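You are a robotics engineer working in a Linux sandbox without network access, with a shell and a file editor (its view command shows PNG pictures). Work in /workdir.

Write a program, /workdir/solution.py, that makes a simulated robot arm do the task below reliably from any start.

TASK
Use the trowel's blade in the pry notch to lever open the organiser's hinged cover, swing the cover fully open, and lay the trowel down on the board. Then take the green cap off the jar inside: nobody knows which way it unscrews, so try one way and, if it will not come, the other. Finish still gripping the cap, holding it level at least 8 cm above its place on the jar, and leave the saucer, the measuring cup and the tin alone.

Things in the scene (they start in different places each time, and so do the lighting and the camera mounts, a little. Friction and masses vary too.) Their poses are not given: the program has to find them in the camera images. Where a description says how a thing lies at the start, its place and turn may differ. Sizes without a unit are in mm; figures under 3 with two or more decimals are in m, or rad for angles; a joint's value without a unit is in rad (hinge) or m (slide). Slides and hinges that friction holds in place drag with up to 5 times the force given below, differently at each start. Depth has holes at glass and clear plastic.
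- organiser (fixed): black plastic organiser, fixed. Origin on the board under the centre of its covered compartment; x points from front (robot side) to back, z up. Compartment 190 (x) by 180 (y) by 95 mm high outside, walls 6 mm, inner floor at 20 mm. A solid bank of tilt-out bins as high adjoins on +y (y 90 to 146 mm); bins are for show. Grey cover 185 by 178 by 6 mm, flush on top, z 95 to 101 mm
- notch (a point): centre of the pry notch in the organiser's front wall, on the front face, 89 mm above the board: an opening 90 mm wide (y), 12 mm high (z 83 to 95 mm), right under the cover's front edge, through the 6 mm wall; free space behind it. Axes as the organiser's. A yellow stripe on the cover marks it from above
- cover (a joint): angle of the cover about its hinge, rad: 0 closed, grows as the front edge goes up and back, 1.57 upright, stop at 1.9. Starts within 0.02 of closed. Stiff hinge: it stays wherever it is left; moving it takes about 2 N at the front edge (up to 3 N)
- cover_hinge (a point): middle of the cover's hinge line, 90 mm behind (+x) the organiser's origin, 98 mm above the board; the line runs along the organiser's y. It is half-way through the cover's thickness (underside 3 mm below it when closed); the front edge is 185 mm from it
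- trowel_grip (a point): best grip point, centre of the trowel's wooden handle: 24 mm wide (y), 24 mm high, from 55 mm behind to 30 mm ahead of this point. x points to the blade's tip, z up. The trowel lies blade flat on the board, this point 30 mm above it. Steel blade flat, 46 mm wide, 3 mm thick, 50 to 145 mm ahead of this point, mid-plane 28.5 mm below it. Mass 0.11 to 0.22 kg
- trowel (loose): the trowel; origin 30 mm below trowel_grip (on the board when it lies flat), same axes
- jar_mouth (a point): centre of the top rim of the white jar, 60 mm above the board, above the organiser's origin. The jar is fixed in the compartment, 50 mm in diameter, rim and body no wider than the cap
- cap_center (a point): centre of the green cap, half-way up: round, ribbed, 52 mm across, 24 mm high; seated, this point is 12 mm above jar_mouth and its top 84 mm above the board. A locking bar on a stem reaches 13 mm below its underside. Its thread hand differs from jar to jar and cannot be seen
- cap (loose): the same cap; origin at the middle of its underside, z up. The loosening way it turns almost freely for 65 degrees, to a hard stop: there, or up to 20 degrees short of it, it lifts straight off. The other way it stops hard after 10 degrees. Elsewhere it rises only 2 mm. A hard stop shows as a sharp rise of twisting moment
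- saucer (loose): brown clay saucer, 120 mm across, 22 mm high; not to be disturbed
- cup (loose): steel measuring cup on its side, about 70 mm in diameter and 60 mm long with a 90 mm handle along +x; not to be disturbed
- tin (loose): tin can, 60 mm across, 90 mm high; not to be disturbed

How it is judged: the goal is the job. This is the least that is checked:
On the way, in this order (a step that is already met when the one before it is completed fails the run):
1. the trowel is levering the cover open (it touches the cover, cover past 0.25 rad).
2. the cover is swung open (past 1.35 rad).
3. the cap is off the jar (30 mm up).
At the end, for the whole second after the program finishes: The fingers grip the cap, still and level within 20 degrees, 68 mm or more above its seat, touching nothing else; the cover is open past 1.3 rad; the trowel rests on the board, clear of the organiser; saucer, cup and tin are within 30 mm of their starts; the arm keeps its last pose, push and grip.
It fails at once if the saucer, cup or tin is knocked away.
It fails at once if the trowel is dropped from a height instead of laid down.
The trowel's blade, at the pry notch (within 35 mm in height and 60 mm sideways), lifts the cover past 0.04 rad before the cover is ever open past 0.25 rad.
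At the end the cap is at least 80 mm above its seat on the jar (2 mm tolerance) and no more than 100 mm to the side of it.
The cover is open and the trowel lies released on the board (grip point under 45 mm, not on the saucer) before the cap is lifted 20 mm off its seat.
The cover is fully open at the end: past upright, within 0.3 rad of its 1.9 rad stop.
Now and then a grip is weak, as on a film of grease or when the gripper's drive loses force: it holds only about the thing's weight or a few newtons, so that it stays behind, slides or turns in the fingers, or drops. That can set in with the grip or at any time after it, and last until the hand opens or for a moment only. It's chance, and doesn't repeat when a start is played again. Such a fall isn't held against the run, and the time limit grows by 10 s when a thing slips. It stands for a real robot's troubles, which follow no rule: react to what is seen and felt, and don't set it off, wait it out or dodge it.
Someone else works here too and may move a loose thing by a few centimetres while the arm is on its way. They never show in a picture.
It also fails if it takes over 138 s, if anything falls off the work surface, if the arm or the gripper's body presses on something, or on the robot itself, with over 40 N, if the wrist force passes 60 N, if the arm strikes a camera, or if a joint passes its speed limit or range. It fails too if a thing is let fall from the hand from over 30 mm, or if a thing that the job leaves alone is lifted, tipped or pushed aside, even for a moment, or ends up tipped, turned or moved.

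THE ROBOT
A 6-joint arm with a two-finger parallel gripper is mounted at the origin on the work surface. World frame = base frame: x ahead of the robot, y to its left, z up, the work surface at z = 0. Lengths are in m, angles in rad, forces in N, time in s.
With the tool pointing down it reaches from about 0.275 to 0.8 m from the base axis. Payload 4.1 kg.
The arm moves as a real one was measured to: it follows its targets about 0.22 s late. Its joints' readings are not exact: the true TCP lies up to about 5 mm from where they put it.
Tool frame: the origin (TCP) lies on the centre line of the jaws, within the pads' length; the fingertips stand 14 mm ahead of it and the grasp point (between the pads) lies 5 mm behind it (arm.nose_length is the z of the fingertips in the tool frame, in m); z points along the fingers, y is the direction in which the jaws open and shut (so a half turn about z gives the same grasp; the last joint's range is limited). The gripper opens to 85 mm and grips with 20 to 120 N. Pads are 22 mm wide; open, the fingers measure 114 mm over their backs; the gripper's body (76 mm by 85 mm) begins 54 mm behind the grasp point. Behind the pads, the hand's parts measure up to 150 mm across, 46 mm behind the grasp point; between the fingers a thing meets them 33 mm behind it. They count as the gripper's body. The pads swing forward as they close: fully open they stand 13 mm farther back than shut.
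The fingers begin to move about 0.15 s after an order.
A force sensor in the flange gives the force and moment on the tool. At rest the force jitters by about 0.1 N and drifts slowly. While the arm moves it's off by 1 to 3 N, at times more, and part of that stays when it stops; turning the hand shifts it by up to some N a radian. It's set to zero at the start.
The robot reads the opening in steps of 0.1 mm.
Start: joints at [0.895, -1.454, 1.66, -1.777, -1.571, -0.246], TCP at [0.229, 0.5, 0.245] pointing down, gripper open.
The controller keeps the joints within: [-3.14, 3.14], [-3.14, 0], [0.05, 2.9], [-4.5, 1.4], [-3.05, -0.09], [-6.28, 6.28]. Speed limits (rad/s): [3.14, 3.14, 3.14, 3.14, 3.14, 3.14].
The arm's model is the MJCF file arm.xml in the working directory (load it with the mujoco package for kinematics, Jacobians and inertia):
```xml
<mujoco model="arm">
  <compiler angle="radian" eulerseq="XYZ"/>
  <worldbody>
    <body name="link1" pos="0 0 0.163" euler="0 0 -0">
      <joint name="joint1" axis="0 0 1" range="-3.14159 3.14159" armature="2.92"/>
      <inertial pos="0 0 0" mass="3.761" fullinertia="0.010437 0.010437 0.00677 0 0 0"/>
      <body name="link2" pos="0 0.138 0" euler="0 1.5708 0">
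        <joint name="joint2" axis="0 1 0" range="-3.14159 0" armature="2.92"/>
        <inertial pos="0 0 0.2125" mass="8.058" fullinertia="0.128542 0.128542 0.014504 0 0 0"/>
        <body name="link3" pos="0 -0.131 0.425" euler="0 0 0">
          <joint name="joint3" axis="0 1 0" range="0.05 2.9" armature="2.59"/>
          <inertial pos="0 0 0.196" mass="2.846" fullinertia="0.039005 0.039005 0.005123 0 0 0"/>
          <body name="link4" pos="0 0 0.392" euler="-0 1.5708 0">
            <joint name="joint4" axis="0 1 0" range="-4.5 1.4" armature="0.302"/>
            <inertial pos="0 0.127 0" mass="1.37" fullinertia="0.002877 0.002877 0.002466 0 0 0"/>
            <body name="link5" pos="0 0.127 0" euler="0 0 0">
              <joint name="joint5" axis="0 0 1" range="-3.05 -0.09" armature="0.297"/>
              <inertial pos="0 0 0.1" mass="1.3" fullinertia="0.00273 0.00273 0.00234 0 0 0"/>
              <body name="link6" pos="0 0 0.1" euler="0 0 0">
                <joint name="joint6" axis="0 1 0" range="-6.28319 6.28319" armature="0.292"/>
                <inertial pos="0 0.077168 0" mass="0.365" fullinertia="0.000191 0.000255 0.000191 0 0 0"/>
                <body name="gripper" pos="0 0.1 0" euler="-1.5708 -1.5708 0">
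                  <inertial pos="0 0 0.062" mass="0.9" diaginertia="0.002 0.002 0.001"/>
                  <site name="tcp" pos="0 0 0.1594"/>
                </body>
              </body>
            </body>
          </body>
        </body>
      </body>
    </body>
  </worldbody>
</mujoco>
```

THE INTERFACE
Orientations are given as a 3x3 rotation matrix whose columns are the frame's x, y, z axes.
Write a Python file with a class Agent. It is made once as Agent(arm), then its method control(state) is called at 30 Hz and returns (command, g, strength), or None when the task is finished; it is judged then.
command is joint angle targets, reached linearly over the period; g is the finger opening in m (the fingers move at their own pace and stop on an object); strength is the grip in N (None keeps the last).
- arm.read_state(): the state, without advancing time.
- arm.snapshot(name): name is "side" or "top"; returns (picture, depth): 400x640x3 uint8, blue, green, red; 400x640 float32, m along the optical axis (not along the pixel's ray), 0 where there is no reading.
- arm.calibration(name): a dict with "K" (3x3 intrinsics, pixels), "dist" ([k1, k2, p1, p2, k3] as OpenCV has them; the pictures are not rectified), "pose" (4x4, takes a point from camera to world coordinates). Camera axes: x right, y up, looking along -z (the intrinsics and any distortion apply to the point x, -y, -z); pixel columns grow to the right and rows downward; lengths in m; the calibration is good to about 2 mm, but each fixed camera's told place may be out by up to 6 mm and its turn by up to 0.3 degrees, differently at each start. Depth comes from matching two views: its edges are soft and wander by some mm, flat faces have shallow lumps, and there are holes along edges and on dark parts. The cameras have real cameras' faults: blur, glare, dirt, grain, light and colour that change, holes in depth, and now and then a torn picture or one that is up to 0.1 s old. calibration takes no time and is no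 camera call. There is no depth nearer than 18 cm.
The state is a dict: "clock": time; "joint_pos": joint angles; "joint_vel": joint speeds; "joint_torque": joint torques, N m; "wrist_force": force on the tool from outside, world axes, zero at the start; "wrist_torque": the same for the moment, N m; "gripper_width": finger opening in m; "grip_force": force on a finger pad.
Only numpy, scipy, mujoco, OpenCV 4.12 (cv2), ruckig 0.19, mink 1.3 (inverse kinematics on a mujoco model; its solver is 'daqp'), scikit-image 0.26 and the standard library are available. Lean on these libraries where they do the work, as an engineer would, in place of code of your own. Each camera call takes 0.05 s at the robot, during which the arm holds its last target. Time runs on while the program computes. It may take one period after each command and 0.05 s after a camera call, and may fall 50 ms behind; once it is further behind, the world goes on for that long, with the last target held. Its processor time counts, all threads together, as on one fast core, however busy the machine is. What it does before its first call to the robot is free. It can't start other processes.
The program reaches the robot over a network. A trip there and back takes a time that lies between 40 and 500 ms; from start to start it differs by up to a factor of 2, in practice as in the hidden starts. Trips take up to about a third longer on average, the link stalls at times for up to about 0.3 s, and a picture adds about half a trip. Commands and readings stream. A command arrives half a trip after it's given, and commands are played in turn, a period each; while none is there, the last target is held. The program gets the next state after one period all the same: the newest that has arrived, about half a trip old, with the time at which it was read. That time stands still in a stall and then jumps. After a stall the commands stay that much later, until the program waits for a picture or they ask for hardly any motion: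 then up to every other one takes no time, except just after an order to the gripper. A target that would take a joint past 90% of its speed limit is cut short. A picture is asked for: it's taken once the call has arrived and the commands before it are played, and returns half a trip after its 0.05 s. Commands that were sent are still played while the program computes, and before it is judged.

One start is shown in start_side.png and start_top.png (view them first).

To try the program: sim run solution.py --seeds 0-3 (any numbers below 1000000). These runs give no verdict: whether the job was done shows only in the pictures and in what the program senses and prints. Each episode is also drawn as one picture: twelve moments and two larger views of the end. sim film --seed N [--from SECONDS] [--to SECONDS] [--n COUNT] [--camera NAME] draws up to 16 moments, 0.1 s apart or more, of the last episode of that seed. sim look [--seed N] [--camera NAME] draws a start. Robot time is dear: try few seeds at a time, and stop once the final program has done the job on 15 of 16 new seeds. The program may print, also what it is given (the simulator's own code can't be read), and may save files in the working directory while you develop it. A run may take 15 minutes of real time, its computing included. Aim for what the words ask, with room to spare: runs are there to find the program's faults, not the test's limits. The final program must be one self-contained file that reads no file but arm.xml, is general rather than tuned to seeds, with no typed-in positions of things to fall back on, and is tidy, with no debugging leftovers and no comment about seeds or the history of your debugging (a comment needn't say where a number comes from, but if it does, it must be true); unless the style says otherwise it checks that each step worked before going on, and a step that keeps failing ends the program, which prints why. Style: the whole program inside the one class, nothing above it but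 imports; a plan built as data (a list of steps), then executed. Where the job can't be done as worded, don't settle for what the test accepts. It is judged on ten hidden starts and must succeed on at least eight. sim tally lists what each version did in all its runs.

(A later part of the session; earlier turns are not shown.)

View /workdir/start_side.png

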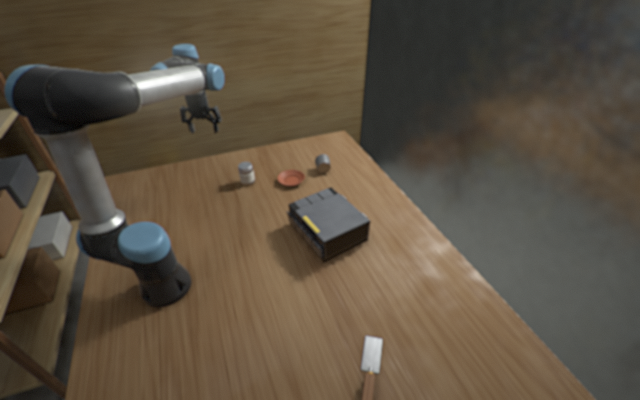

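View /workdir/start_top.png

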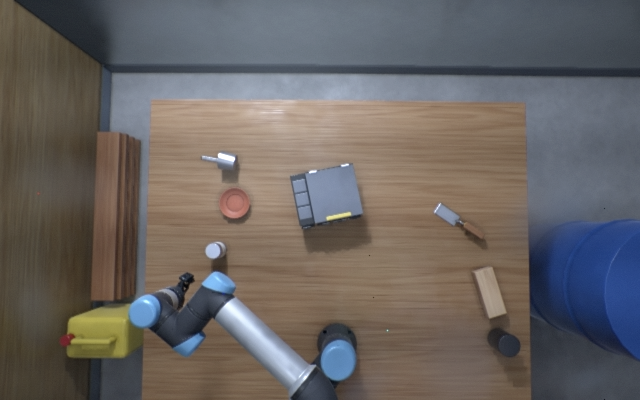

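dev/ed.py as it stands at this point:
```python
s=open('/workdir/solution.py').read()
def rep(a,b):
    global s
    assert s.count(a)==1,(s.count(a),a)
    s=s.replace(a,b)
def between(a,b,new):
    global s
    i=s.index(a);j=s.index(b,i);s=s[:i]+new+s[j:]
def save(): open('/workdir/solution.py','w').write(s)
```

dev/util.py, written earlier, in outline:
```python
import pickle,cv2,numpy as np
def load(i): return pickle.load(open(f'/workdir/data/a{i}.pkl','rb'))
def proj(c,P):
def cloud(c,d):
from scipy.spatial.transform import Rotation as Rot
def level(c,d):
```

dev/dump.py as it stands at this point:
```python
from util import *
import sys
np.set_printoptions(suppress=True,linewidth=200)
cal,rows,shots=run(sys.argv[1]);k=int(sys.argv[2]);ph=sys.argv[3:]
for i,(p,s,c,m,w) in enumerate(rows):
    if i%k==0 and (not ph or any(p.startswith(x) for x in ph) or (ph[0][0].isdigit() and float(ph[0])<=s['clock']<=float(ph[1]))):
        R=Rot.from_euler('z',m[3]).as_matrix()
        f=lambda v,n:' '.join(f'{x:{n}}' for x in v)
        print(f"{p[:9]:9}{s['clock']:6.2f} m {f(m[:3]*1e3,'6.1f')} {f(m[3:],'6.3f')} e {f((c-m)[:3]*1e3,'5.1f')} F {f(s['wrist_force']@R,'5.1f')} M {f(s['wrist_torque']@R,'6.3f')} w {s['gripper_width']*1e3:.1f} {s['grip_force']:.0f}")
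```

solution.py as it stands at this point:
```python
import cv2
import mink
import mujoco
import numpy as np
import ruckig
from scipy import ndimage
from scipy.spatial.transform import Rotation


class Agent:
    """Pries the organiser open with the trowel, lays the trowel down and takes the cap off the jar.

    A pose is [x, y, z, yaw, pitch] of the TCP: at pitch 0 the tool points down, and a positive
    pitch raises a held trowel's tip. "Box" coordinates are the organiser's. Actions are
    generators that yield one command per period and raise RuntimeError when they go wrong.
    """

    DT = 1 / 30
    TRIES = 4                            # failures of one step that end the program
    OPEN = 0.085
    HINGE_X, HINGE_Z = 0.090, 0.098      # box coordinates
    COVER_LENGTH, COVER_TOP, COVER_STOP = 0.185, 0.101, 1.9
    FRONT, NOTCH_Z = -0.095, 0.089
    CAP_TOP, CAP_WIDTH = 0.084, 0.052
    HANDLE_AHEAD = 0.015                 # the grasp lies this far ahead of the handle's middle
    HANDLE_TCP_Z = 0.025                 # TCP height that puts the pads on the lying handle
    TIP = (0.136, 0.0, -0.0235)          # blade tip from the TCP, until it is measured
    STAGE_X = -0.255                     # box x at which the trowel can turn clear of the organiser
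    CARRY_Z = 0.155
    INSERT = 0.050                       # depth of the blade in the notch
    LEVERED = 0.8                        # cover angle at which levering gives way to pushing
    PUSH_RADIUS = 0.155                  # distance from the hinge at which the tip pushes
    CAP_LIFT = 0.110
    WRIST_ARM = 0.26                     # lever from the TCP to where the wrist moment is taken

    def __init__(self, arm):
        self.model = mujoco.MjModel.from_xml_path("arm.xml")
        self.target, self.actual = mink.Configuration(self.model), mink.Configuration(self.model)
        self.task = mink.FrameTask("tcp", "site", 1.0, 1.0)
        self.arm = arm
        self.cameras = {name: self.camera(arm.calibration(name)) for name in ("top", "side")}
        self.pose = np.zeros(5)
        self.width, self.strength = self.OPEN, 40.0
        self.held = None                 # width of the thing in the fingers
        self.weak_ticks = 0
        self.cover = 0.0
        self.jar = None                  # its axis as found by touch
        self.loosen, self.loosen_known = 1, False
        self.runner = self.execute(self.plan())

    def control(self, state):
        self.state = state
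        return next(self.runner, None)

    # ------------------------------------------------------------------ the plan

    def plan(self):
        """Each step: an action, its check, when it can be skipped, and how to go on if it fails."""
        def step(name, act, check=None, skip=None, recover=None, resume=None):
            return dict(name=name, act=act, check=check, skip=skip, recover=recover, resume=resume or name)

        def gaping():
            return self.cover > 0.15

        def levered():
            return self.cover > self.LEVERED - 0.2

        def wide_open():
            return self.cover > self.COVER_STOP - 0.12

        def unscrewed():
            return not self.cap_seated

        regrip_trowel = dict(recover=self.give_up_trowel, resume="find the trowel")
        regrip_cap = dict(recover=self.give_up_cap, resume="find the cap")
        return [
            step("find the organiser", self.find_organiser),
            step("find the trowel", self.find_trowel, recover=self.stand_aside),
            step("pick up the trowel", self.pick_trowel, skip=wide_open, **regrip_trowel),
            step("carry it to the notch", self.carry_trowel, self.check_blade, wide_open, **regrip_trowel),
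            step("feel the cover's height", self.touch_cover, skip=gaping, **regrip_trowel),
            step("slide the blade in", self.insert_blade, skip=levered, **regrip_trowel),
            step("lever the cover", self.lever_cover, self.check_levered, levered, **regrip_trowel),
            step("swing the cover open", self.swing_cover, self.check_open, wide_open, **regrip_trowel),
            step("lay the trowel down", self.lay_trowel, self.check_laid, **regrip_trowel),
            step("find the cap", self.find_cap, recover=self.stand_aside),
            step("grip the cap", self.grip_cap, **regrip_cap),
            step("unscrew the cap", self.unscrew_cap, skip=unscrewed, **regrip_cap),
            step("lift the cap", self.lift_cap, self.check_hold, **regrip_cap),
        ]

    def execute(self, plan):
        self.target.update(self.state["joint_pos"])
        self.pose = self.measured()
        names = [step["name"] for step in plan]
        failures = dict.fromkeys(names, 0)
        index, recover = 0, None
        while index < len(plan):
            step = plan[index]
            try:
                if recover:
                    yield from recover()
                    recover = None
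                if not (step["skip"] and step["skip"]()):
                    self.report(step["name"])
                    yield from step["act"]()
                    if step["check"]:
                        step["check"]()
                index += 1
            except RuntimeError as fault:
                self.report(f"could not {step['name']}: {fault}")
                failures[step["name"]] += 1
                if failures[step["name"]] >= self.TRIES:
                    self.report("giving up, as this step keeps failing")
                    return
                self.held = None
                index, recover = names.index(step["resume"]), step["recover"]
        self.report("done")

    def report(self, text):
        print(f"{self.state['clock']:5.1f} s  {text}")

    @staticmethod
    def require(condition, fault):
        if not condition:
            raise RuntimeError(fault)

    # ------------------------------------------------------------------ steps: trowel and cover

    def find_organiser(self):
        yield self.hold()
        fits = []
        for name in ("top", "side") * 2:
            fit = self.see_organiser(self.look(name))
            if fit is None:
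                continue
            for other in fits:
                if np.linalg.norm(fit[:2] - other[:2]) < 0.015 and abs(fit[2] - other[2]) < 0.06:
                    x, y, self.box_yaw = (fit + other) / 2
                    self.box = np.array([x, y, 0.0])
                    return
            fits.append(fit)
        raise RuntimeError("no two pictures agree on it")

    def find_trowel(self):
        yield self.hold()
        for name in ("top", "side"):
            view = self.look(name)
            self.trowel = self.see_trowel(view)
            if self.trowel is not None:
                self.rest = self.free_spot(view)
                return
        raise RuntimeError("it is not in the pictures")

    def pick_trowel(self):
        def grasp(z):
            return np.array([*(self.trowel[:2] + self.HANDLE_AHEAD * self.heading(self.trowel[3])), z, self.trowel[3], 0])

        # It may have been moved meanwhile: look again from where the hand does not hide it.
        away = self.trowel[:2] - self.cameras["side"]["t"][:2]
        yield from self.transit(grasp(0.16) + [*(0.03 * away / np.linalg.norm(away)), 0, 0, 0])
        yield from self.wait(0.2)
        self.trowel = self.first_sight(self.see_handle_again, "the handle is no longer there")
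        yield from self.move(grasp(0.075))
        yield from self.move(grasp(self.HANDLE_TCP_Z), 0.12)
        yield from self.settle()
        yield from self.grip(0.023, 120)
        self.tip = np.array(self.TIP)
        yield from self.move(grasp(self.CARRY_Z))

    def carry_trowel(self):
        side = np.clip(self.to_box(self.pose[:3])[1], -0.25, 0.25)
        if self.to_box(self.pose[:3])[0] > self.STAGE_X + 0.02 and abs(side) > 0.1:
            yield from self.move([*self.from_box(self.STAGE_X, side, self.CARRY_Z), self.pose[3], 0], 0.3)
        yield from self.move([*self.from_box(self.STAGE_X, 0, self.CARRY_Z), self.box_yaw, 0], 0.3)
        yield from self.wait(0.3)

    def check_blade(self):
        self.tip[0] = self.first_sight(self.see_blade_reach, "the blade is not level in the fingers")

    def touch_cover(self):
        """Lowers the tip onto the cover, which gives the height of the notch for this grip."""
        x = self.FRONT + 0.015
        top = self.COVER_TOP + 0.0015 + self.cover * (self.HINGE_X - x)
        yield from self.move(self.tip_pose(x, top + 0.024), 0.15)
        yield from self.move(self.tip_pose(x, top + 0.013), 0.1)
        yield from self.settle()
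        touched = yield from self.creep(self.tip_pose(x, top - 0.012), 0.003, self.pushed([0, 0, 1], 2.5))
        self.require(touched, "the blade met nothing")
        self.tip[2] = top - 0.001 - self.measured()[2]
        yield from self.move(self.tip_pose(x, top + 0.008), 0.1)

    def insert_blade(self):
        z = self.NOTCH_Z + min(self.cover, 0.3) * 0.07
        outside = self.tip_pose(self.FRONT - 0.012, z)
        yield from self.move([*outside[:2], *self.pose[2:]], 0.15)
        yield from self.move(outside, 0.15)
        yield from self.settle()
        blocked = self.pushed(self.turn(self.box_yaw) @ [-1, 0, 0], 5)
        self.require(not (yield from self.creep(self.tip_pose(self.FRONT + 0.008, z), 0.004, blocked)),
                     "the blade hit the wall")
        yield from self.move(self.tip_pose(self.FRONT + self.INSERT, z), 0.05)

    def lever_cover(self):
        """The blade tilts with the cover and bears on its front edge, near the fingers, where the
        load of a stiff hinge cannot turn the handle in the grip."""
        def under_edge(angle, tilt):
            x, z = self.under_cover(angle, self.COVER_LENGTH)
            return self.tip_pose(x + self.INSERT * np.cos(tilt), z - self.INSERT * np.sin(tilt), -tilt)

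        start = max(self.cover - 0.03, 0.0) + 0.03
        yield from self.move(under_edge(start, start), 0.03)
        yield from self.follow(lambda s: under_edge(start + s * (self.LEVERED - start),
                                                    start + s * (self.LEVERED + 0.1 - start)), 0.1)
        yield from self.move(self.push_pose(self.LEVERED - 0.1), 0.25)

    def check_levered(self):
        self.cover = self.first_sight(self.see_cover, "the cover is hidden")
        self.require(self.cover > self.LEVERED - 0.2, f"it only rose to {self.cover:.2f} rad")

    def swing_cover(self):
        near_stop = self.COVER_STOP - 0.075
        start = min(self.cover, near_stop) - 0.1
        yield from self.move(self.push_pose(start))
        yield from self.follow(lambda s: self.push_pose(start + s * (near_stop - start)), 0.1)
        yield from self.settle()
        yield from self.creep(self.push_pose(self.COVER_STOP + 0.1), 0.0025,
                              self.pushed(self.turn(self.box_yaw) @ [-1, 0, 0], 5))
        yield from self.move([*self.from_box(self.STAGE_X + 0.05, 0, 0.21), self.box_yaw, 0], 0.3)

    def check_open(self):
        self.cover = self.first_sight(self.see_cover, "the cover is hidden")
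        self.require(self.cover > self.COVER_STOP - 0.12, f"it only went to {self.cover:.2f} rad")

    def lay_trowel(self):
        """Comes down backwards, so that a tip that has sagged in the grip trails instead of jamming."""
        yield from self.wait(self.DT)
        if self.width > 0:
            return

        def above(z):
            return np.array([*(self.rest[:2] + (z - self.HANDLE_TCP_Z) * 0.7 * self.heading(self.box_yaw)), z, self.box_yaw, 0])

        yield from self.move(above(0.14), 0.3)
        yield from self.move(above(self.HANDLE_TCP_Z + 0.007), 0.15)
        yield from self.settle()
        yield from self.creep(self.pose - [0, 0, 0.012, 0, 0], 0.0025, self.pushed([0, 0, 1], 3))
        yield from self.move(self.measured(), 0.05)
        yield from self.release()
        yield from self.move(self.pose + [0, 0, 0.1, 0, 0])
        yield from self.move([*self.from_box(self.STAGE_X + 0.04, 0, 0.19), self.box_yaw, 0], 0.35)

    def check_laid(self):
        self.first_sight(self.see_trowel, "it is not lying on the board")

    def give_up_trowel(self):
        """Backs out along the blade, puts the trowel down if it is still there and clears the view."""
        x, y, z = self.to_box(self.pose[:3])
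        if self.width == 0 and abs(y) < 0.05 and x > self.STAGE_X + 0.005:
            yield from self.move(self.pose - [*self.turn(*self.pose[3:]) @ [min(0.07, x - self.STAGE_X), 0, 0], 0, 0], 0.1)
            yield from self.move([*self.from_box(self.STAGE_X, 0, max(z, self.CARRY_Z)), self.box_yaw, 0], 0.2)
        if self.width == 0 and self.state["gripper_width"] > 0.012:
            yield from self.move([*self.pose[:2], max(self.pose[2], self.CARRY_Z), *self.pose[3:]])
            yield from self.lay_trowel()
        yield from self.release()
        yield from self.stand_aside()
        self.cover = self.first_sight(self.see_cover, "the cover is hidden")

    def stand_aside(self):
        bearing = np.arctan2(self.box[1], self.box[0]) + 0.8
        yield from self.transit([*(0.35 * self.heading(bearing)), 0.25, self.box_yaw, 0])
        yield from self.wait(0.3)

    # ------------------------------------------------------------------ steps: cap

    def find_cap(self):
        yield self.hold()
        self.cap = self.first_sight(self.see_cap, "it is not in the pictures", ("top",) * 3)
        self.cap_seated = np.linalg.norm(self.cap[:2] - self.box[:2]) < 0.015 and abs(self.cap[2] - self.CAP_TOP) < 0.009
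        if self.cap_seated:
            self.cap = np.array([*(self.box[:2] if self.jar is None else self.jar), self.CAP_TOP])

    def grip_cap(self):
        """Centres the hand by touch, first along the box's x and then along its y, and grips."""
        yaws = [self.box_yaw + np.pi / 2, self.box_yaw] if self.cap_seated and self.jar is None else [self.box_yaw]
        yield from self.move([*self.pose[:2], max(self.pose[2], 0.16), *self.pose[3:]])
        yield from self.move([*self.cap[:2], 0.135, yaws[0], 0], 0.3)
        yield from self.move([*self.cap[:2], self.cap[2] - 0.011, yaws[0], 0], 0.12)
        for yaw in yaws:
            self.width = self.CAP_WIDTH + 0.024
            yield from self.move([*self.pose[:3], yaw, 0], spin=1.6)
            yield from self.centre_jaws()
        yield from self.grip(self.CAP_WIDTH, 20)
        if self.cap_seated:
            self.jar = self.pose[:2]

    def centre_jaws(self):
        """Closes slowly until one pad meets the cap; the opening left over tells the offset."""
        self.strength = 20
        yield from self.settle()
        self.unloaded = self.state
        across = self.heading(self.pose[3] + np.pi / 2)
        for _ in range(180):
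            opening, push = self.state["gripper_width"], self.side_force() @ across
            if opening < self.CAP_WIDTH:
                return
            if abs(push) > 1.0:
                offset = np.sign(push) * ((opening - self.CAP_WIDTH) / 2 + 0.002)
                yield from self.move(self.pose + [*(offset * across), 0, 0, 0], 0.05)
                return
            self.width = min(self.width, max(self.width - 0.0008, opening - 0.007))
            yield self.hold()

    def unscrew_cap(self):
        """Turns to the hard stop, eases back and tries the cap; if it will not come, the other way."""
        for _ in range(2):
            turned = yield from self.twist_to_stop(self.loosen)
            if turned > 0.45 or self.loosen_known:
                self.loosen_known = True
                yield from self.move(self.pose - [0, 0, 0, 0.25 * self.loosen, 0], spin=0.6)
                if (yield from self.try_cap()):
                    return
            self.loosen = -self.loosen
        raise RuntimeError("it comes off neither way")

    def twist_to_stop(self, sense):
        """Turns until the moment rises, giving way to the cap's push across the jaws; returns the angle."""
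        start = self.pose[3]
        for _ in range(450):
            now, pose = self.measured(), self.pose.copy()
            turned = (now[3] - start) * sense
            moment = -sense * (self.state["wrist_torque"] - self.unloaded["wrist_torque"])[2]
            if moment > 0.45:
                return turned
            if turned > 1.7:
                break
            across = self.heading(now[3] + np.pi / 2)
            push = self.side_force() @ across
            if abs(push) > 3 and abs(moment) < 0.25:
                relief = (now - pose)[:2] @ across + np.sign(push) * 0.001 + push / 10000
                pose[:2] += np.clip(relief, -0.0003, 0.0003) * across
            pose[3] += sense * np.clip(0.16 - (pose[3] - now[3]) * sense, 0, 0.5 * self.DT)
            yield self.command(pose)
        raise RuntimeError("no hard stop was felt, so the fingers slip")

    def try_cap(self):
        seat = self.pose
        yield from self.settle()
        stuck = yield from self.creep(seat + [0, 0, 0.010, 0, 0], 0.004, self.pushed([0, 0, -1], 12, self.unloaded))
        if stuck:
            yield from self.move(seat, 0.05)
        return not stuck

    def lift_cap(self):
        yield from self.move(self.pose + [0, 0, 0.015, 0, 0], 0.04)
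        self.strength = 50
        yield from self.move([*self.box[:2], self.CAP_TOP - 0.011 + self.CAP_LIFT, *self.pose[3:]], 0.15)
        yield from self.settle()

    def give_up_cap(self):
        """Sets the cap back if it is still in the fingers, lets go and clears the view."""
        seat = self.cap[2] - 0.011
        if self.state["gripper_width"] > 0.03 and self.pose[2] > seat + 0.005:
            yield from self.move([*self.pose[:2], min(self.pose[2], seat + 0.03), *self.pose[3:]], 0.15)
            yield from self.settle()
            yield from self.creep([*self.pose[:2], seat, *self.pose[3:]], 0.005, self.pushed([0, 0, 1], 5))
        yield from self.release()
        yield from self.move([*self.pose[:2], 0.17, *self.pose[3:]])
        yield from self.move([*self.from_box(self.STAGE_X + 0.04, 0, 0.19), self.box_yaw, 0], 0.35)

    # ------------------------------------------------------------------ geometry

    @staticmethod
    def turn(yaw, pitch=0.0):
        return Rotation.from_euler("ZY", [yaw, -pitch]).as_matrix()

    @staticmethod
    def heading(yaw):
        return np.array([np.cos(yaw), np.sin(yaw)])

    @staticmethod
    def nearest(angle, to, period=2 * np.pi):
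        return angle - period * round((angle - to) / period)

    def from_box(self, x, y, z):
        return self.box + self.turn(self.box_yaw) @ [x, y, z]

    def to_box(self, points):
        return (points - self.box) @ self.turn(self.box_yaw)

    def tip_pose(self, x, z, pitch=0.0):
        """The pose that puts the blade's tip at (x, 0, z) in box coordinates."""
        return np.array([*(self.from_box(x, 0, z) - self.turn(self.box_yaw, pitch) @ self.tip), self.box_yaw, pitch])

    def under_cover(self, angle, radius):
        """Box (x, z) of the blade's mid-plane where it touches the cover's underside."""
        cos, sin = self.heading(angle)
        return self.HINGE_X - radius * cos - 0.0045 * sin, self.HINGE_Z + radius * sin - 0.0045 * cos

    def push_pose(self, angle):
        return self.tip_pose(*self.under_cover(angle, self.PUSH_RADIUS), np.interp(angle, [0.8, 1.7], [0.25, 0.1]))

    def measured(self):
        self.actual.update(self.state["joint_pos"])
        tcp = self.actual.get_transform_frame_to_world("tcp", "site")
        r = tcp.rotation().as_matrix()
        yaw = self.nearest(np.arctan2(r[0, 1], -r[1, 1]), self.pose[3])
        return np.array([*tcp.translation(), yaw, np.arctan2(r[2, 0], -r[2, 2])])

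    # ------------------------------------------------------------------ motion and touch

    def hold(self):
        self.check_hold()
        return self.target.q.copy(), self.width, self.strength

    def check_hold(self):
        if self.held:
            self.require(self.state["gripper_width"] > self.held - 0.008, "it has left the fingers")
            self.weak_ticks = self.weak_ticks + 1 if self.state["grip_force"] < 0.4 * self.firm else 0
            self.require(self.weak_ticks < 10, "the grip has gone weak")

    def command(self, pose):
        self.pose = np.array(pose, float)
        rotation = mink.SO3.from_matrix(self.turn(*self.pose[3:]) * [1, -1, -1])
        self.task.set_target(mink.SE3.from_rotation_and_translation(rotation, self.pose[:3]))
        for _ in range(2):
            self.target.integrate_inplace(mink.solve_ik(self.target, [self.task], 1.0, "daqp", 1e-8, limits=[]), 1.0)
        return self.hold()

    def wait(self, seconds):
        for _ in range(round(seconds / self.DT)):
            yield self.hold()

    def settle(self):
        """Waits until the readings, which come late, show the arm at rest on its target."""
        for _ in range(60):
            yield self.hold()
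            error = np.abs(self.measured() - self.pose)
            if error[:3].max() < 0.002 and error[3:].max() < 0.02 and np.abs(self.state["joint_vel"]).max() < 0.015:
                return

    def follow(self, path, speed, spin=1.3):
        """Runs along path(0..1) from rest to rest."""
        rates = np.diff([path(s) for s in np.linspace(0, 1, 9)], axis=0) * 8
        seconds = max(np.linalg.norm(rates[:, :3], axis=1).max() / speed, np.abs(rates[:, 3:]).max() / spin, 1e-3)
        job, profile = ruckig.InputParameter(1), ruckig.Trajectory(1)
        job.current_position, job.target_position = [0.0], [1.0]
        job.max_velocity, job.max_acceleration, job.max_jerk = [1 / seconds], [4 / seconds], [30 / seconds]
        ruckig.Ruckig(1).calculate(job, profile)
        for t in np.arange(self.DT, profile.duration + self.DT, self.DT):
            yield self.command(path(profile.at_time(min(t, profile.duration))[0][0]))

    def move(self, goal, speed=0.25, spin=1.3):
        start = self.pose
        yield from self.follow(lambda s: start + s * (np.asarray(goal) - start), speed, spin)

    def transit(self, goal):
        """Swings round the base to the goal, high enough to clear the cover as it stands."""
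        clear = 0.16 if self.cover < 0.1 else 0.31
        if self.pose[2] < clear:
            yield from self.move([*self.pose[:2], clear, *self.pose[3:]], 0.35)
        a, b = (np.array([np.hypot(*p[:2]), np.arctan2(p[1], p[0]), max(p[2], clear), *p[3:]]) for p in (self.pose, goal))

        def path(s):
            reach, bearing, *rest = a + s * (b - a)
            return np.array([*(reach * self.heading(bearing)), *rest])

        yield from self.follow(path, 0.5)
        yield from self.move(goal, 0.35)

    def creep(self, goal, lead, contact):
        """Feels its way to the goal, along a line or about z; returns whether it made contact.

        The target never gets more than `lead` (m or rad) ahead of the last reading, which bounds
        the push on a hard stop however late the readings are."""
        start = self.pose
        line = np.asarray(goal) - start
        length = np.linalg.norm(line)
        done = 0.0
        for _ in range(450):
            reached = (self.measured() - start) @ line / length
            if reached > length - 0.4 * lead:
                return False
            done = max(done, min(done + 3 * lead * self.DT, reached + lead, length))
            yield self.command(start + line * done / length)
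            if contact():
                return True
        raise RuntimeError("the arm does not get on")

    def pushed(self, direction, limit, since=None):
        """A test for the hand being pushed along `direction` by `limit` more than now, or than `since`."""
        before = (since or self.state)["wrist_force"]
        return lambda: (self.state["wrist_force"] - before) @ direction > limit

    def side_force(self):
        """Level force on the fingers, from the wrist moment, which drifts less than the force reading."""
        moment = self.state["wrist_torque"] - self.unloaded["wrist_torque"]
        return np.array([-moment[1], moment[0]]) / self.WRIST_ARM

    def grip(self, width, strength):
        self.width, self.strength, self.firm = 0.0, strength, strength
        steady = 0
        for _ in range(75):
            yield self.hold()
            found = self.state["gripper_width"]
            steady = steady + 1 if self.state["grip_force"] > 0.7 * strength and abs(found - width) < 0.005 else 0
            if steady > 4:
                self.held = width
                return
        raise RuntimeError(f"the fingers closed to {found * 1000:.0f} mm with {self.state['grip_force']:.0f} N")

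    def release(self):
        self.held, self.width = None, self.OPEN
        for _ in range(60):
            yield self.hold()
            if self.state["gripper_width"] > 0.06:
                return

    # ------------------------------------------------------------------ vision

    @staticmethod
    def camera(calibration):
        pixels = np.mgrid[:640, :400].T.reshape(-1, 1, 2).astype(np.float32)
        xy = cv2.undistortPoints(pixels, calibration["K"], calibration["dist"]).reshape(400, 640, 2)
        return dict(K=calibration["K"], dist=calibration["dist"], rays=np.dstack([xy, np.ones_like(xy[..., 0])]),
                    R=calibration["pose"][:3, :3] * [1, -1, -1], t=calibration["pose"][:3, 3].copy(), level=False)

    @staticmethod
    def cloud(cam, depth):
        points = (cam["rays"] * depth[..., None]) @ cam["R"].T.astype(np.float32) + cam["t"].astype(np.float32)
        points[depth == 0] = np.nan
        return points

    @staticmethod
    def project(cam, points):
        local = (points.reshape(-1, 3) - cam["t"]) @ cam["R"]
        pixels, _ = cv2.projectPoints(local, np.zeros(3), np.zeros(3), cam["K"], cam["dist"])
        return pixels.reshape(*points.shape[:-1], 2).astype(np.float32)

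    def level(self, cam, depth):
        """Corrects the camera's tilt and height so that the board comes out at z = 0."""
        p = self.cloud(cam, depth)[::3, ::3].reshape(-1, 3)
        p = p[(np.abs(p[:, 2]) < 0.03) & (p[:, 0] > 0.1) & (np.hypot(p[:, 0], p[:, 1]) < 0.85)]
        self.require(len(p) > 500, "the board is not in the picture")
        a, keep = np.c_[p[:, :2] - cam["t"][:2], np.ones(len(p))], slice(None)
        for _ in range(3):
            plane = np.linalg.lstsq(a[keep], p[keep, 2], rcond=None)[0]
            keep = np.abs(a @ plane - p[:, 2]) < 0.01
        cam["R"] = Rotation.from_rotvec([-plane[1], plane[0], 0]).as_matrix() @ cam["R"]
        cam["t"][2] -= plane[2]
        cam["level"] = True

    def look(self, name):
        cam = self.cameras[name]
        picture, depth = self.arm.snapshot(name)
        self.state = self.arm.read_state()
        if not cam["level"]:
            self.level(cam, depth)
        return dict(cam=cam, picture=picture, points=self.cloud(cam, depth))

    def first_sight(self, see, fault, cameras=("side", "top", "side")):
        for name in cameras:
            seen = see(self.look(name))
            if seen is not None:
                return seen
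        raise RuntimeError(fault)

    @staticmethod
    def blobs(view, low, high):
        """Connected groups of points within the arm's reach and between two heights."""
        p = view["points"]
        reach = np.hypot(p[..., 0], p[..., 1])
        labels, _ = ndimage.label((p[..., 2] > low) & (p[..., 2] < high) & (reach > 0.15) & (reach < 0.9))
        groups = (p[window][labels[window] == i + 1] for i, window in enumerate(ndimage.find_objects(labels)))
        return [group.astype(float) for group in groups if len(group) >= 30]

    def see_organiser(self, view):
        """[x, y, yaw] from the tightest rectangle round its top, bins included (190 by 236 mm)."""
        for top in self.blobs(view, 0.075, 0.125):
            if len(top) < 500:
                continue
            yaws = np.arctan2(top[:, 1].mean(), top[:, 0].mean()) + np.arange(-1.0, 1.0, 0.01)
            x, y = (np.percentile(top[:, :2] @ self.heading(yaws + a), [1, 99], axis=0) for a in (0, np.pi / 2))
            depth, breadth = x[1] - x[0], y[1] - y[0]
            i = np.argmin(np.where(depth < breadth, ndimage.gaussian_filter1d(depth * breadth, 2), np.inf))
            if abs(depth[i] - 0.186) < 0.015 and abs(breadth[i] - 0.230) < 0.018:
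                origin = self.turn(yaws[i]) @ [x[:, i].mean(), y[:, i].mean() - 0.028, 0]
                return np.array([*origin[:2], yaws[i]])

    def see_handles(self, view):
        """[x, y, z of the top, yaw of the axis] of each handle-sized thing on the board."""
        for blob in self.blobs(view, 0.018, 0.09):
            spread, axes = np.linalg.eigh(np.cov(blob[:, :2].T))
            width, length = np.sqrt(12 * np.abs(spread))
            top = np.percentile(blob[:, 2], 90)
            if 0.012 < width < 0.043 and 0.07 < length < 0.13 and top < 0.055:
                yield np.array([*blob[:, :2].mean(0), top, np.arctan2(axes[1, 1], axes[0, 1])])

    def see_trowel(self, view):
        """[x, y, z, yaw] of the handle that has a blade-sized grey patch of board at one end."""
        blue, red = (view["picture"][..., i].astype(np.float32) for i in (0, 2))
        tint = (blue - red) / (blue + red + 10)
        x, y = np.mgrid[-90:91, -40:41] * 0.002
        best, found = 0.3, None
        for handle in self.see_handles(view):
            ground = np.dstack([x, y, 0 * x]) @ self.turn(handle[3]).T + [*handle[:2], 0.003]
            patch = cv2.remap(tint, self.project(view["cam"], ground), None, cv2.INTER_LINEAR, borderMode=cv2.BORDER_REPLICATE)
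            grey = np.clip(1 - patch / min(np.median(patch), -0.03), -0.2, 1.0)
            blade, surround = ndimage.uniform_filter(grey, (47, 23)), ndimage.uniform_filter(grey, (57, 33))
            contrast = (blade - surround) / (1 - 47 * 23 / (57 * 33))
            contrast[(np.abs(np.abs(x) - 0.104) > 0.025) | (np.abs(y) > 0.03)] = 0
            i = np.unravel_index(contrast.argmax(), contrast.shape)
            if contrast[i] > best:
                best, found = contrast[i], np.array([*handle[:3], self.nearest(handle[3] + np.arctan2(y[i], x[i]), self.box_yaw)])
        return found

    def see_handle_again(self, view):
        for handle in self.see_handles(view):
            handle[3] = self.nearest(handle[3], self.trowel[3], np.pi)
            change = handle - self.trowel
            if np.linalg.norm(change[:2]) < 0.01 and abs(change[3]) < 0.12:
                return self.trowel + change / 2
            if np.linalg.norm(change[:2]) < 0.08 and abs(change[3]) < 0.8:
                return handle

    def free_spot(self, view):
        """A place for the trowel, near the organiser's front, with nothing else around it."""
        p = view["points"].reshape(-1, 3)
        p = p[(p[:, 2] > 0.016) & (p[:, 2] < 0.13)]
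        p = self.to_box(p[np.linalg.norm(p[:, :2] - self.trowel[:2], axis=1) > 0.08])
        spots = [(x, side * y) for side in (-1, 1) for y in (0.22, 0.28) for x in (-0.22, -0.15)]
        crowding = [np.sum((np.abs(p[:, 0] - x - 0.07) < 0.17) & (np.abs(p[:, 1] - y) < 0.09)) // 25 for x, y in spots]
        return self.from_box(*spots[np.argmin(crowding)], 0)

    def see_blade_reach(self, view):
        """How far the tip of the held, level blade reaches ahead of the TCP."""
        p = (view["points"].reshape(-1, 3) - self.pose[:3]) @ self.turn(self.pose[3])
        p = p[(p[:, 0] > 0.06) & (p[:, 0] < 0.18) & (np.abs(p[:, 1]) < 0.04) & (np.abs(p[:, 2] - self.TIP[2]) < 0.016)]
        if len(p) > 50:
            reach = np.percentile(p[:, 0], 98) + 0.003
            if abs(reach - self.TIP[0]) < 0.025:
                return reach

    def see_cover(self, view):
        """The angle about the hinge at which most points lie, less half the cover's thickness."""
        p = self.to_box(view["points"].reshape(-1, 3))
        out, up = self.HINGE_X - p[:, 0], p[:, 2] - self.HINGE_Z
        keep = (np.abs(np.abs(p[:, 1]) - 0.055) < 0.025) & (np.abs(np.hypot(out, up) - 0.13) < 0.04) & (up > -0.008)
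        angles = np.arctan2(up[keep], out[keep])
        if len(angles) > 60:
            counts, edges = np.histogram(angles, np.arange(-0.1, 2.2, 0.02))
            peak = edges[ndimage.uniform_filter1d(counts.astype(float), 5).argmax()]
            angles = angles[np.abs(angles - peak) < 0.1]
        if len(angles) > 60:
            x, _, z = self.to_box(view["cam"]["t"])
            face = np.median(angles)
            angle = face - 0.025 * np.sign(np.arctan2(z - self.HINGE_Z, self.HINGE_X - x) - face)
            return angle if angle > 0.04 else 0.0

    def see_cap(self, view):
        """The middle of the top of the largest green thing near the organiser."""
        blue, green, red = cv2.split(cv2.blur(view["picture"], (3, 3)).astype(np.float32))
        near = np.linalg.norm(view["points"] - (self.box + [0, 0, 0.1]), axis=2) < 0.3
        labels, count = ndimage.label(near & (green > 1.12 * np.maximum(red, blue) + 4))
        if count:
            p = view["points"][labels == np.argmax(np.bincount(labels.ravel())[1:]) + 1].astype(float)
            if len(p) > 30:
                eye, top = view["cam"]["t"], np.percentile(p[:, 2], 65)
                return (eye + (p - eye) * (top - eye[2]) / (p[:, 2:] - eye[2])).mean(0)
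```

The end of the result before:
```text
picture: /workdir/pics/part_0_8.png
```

```bash
cd /workdir; cat > dev/e2.py <<'E'
from ed import *
import ed
i=ed.s.index("    def see_cap(self")
ed.s=ed.s[:i]+'''    def see_cap(self, view):
        """The middle of the top of the greenest thing near the organiser, if it is cap-sized."""
        blue, green, red = cv2.split(cv2.GaussianBlur(view["picture"].astype(np.float32), (0, 0), 1.5))
        near = np.linalg.norm(view["points"] - (self.box + [0, 0, 0.05]), axis=2) < 0.3
        greenness = np.where(near, green - np.maximum(red, (red + blue) / 2), 0)
        if greenness.max() > 8:
            labels, _ = ndimage.label(greenness > 0.4 * greenness.max())
            p = view["points"][labels == labels.flat[greenness.argmax()]].astype(float)
            eye, top = view["cam"]["t"], np.percentile(p[:, 2], 65)
            p = eye + (p - eye) * (top - eye[2]) / (p[:, 2:] - eye[2])
            if len(p) > 30 and np.ptp(p, axis=0).max() < 0.1:
                return p.mean(0)
'''
between("    def find_cap(self)","    def grip_cap",'''    def find_cap(self):
        yield self.hold()
        self.cap = self.first_sight(self.see_cap, "it is not in the pictures", ("top", "top", "side"))
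        self.cap_on_jar = np.linalg.norm(self.cap[:2] - self.box[:2]) < 0.022 and self.cap[2] > self.CAP_TOP - 0.02
        if self.cap_on_jar:
            self.cap = np.array([*(self.box[:2] if self.jar is None else self.jar), self.CAP_TOP])

''')
ed.s=ed.s.replace("cap_seated","cap_on_jar")
between("        for _ in range(2):\n            turned","    def twist_to_stop",'''        if self.cap_tried and (yield from self.try_cap()):
            return
        for _ in range(2):
            untouched, self.cap_turned = not self.cap_turned, True
            turned = yield from self.twist_to_stop(self.loosen)
            if turned > 0.45 or not untouched:       # an early stop on an untouched cap is the tightening one
                yield from self.move(self.pose - [0, 0, 0, 0.25 * self.loosen, 0], spin=0.6)
                if (yield from self.try_cap()):
                    return
            self.loosen = -self.loosen
        raise RuntimeError("it comes off neither way")

''')
rep("        self.loosen, self.loosen_known = 1, False\n","        self.loosen = 1                  # the sense of turn believed to loosen the cap\n        self.cap_turned = self.cap_tried = False\n")
rep("        seat = self.pose\n","        seat, self.cap_tried = self.pose, True\n")
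rep("self.weak_ticks < 10","self.weak_ticks < 5")
save()
E
cd dev; python e2.py; cd ..; cat > dev/off2.py <<'E'
from util import *
import sys,time;sys.path.insert(0,'/workdir')
from solution import Agent
np.set_printoptions(suppress=True,precision=3)
class A:
    def __init__(s,c):s.c=c
    def calibration(s,n):return s.c[n]
    def snapshot(s,n):return s.shot
    def read_state(s):return None
for i in sys.argv[1:]:
    cal,rows,shots=run(i);arm=A(cal);a=Agent(arm);o=[]
    for k,(n,ph,st,sh) in enumerate(shots):
        arm.shot=sh;v=a.look(n)
        if k==0: b=a.see_organiser(v);a.box=np.array([*b[:2],0]);a.box_yaw=b[2]
        if k==0 or ph.startswith(('lay','find the cap')):
            c=a.see_cap(v);o.append(f"{n}:{c if c is None else ((c-a.box)*1e3).round()}")
    print(i,*o)
E
python dev/off2.py 3 4 5 6 7 8 9 10 11
```

```text
3 top:None side:[-0. -2. 83.] top:[ 0.  0. 83.]
4 top:None side:[ 2. -4. 82.] top:[-1.  2. 83.]
5 top:None side:[-2.  1. 78.] top:[ 1. -2. 83.] top:[-4.  0. 77.]
6 top:None side:[-1. -4. 80.] top:[ 1.  3. 78.]
7 top:None side:[-3. -2. 81.] top:[ 0.  2. 80.] top:[ 0.  3. 80.] top:[ 2.  3. 78.]
8 top:None side:[ 1. -5. 83.] top:[ 1.  1. 80.]
9 top:None side:[-12.  -7.  83.] top:[ 3. -1. 84.]
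10 top:None side:[-1.  3. 81.] top:[ 0.  2. 79.]
11 top:None side:[-1. -6. 79.] top:[-1. -1. 80.] top:[ 2. -0. 79.] top:[ 1. -2. 80.] top:[ 3. -3. 80.] top:[ 2. -1. 80.] top:[-1. -1. 81.] top:[ 2. -1. 81.] top:[ 1. -1. 80.] top:[-1.  0. 80.] top:[-1. -2. 79.] top:[-0. -2. 80.] top:[ 0. -1. 78.]
```

```bash
cd /workdir; cat > dev/inject.py <<'E'


_Logged = Agent
class Agent(_Logged):
    inj = None; t_in = None; over = False
    def control(s, st):
        ph, delay, width, grease = INJECT
        if s.inj is None and getattr(s, 'phase', '').startswith(ph): s.inj = st['clock'] + delay
        on = s.inj is not None and st['clock'] > s.inj and not s.over
        if on and grease and st['gripper_width'] > width - 0.006: st = dict(st, grip_force=float(s.strength))
        r = super().control(st)
        if r is not None and on:
            if r[1] > 0.06: s.over = True
            elif st['gripper_width'] < width + 0.003 and st['grip_force'] < 0.3 and not grease and st['clock'] > s.inj + 1.5: s.over = True
            else: r = (r[0], width, r[2])
        return r
E
cat > dev/inj.sh <<'E'
cd /workdir; (echo "INJECT = $2"; cat solution.py dev/logger.py dev/inject.py) > dev/injected.py; sim run dev/injected.py --seeds $1 > dev/out.txt; cat dev/out.txt
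f=$(grep -o '/workdir/data/run_[0-9]*.pkl' dev/out.txt); mv $f data/r$1.pkl
E
bash dev/inj.sh 11 "('lever', 1.8, 0.0236, False)"; python dev/dump.py 11 5 27.5 33
```

```text
seed 11: stopped at 126.71 s: the force at the wrist passed 60 N (126.71 s, 0.05 s of it while the program computed)
  peaks (forces smoothed over 0.04 s; joint_speed as a share of its limit): {'wrist_N': 63.22, 'joint_speed': 0.43}
  printed:
    /workdir/data/run_44886617.pkl
      0.0 s  find the organiser
      1.1 s  find the trowel
      1.8 s  pick up the trowel
            see_handle_again [ 0.5281 -0.4447  0.0419 -2.4501]
     10.3 s  carry it to the notch
            see_blade_reach 0.1328
     14.8 s  feel the cover's height
     19.6 s  slide the blade in
     26.3 s  lever the cover
     28.9 s  could not lever the cover: the grip has gone weak
            see_cover 0.2916
     41.2 s  find the trowel
     41.9 s  pick up the trowel
            see_handle_again [ 0.3082 -0.1883  0.0424 -0.2109]
     49.9 s  carry it to the notch
            see_blade_reach None
            see_blade_reach None
            see_blade_reach None
     53.6 s  could not carry it to the notch: the blade is not level in the fingers
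            see_cover 0.2829
     65.6 s  find the trowel
     66.8 s  pick up the trowel
            see_handle_again [ 0.3108 -0.1912  0.042  -0.24  ]
     74.9 s  carry it to the notch
            see_blade_reach None
            see_blade_reach None
            see_blade_reach None
     78.7 s  could not carry it to the notch: the blade is not level in the fingers
            see_cover 0.2976
     90.6 s  find the trowel
     91.9 s  pick up the trowel
            see_handle_again [ 0.3136 -0.1919  0.0431 -0.2001]
     99.9 s  carry it to the notch
            see_blade_reach None
            see_blade_reach None
            see_blade_reach None
    103.8 s  could not carry it to the notch: the blade is not level in the fingers
            see_cover 0.2919
    115.7 s  find the trowel
    116.3 s  pick up the trowel
            see_handle_again [ 0.3093 -0.1895  0.0429 -0.2123]
    123.6 s  could not pick up the trowel: the grip has gone weak
seed 11 drawn, picture: /workdir/pics/film_28_11.png
1 run
lever the 27.64 m  414.7   13.2  128.6 -0.240 -0.030 e   6.8  -1.7  34.8 F  -1.1   0.4  -6.6 M  0.060  0.128  0.008 w 22.0 117
lever the 27.80 m  414.7   13.2  129.7 -0.240 -0.034 e  11.3  -2.8  49.6 F  -1.5   1.1  -6.7 M  0.051  0.198  0.018 w 22.0 117
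lever the 27.98 m  415.7   13.0  136.4 -0.240 -0.062 e  15.9  -3.9  58.6 F  -2.9   2.0  -6.9 M  0.027  0.313  0.024 w 22.0 117
lever the 28.14 m  417.9   12.5  148.0 -0.240 -0.111 e  20.1  -5.0  62.2 F  -4.2   1.4  -5.6 M  0.044  0.677 -0.004 w 22.0 117
lever the 28.32 m  421.7   11.5  163.6 -0.240 -0.175 e  23.7  -5.8  61.4 F  -4.6   1.3  -5.8 M  0.030  0.566  0.007 w 22.0 117
lever the 28.47 m  425.8   10.5  177.7 -0.240 -0.235 e  27.8  -6.8  61.6 F  -4.2   1.8  -6.4 M  0.038  0.382  0.024 w 22.0 117
lever the 28.64 m  431.7    9.1  194.1 -0.240 -0.305 e  31.1  -7.6  58.8 F  -3.0   2.0  -6.4 M  0.046  0.045  0.015 w 22.0 117
lever the 28.82 m  438.7    7.3  210.3 -0.240 -0.374 e  33.9  -8.3  55.7 F  -1.5   1.5  -3.8 M -0.002 -0.557  0.022 w 23.7 19
could not 28.98 m  445.7    5.6  224.4 -0.240 -0.438 e  30.2  -7.4  47.4 F  -0.8   1.5  -3.9 M  0.013 -0.605  0.020 w 23.7 19
could not 29.14 m  453.9    3.6  238.8 -0.240 -0.506 e  14.4  -3.5  39.2 F  -1.7   1.8  -4.3 M  0.019 -0.666 -0.002 w 23.7 19
could not 29.32 m  463.5    1.3  253.3 -0.240 -0.576 e  -7.7   1.9  34.8 F  -1.5   1.4  -3.1 M  0.006 -0.714 -0.000 w 23.7 19
could not 29.48 m  471.9   -0.8  264.5 -0.240 -0.633 e -28.8   7.1  33.9 F  -0.4   1.3  -2.6 M  0.014 -0.830  0.002 w 23.7 19
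could not 29.62 m  473.4   -1.2  270.4 -0.240 -0.657 e -42.7  10.5  38.0 F   0.1   1.3  -3.2 M  0.001 -0.943  0.000 w 23.7 20
could not 29.81 m  466.4    0.5  278.7 -0.240 -0.665 e -42.5  10.4  35.2 F   2.0   1.8  -0.9 M  0.014 -1.300  0.001 w 23.7 20
could not 29.98 m  454.8    3.4  288.8 -0.240 -0.666 e -31.5   7.7  25.6 F   1.5   1.6  -0.5 M -0.006 -1.269  0.005 w 23.7 20
could not 30.15 m  442.5    6.4  299.0 -0.240 -0.666 e -25.5   6.2  12.2 F   0.9   1.1  -1.4 M  0.022 -1.246  0.008 w 23.7 20
could not 30.30 m  432.4    8.9  307.1 -0.240 -0.666 e -37.8   9.2  -7.5 F   0.7   1.5  -0.8 M  0.009 -1.205  0.011 w 23.7 20
could not 30.47 m  426.0   10.4  312.3 -0.240 -0.666 e -58.7  14.3 -26.7 F   1.1   1.5  -0.6 M -0.005 -1.206  0.011 w 23.7 20
could not 30.65 m  421.8   11.4  312.5 -0.240 -0.648 e -76.5  18.8 -38.3 F   1.9   1.6  -0.8 M  0.016 -1.331  0.018 w 23.7 20
could not 30.81 m  410.1   14.2  307.1 -0.240 -0.557 e -70.7  17.4 -36.0 F   1.2   1.2  -1.1 M  0.019 -1.211  0.016 w 23.7 20
could not 30.98 m  388.0   19.6  296.9 -0.240 -0.386 e -48.7  12.0 -25.8 F   0.6   1.0  -1.1 M  0.001 -0.795  0.008 w 23.7 20
could not 31.13 m  365.8   25.1  286.3 -0.240 -0.214 e -25.7   3.5 -16.8 F  -1.4   1.4  -0.6 M -0.003 -0.322  0.012 w 23.7 20
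could not 31.32 m  346.8   29.8  276.1 -0.240 -0.065 e  -0.3 -26.8 -20.6 F  -2.1   1.5  -0.8 M  0.003  0.062  0.034 w 23.7 20
could not 31.48 m  341.0   31.2  272.4 -0.240 -0.017 e  15.9 -70.4 -39.8 F  -2.3   1.4  -1.2 M -0.000  0.054  0.028 w 23.7 20
could not 31.63 m  339.8   31.3  271.3 -0.240 -0.005 e  27.8 -113.4 -62.0 F  -1.9   1.4  -0.8 M  0.028  0.078  0.015 w 23.7 20
could not 31.81 m  341.6   23.6  266.8 -0.239 -0.001 e  36.7 -148.6 -80.8 F  -2.5   2.8  -0.7 M  0.152  0.136  0.033 w 23.7 20
could not 31.98 m  348.7   -2.2  252.6 -0.239  0.000 e  40.2 -165.6 -90.0 F  -2.1   2.6  -0.1 M  0.082  0.125  0.039 w 23.7 20
could not 32.15 m  359.3  -42.2  230.9 -0.240 -0.000 e  37.9 -159.1 -86.4 F  -2.3   1.9  -0.0 M  0.013  0.067  0.037 w 23.7 20
could not 32.31 m  369.4  -81.9  209.4 -0.240 -0.000 e  29.8 -127.6 -69.4 F  -2.5   1.3  -1.6 M  0.005  0.067  0.047 w 23.7 20
could not 32.48 m  380.5 -126.7  185.3 -0.240 -0.000 e  17.8 -82.5 -46.7 F  -2.8   1.8  -0.8 M  0.002  0.057  0.034 w 23.7 20
could not 32.63 m  389.5 -164.0  165.1 -0.240 -0.001 e   0.5 -43.2 -38.8 F  -1.1   1.0  -1.7 M -0.087  0.007  0.015 w 23.7 20
could not 32.78 m  395.6 -191.6  149.8 -0.240 -0.001 e -19.3 -12.2 -43.6 F  -2.2   0.7  -2.1 M -0.136 -0.025  0.025 w 23.7 20
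could not 32.98 m  398.2 -205.9  141.4 -0.240 -0.001 e -35.8   5.4 -55.7 F  -2.0   1.1  -1.0 M -0.036  0.015  0.026 w 23.7 20
```

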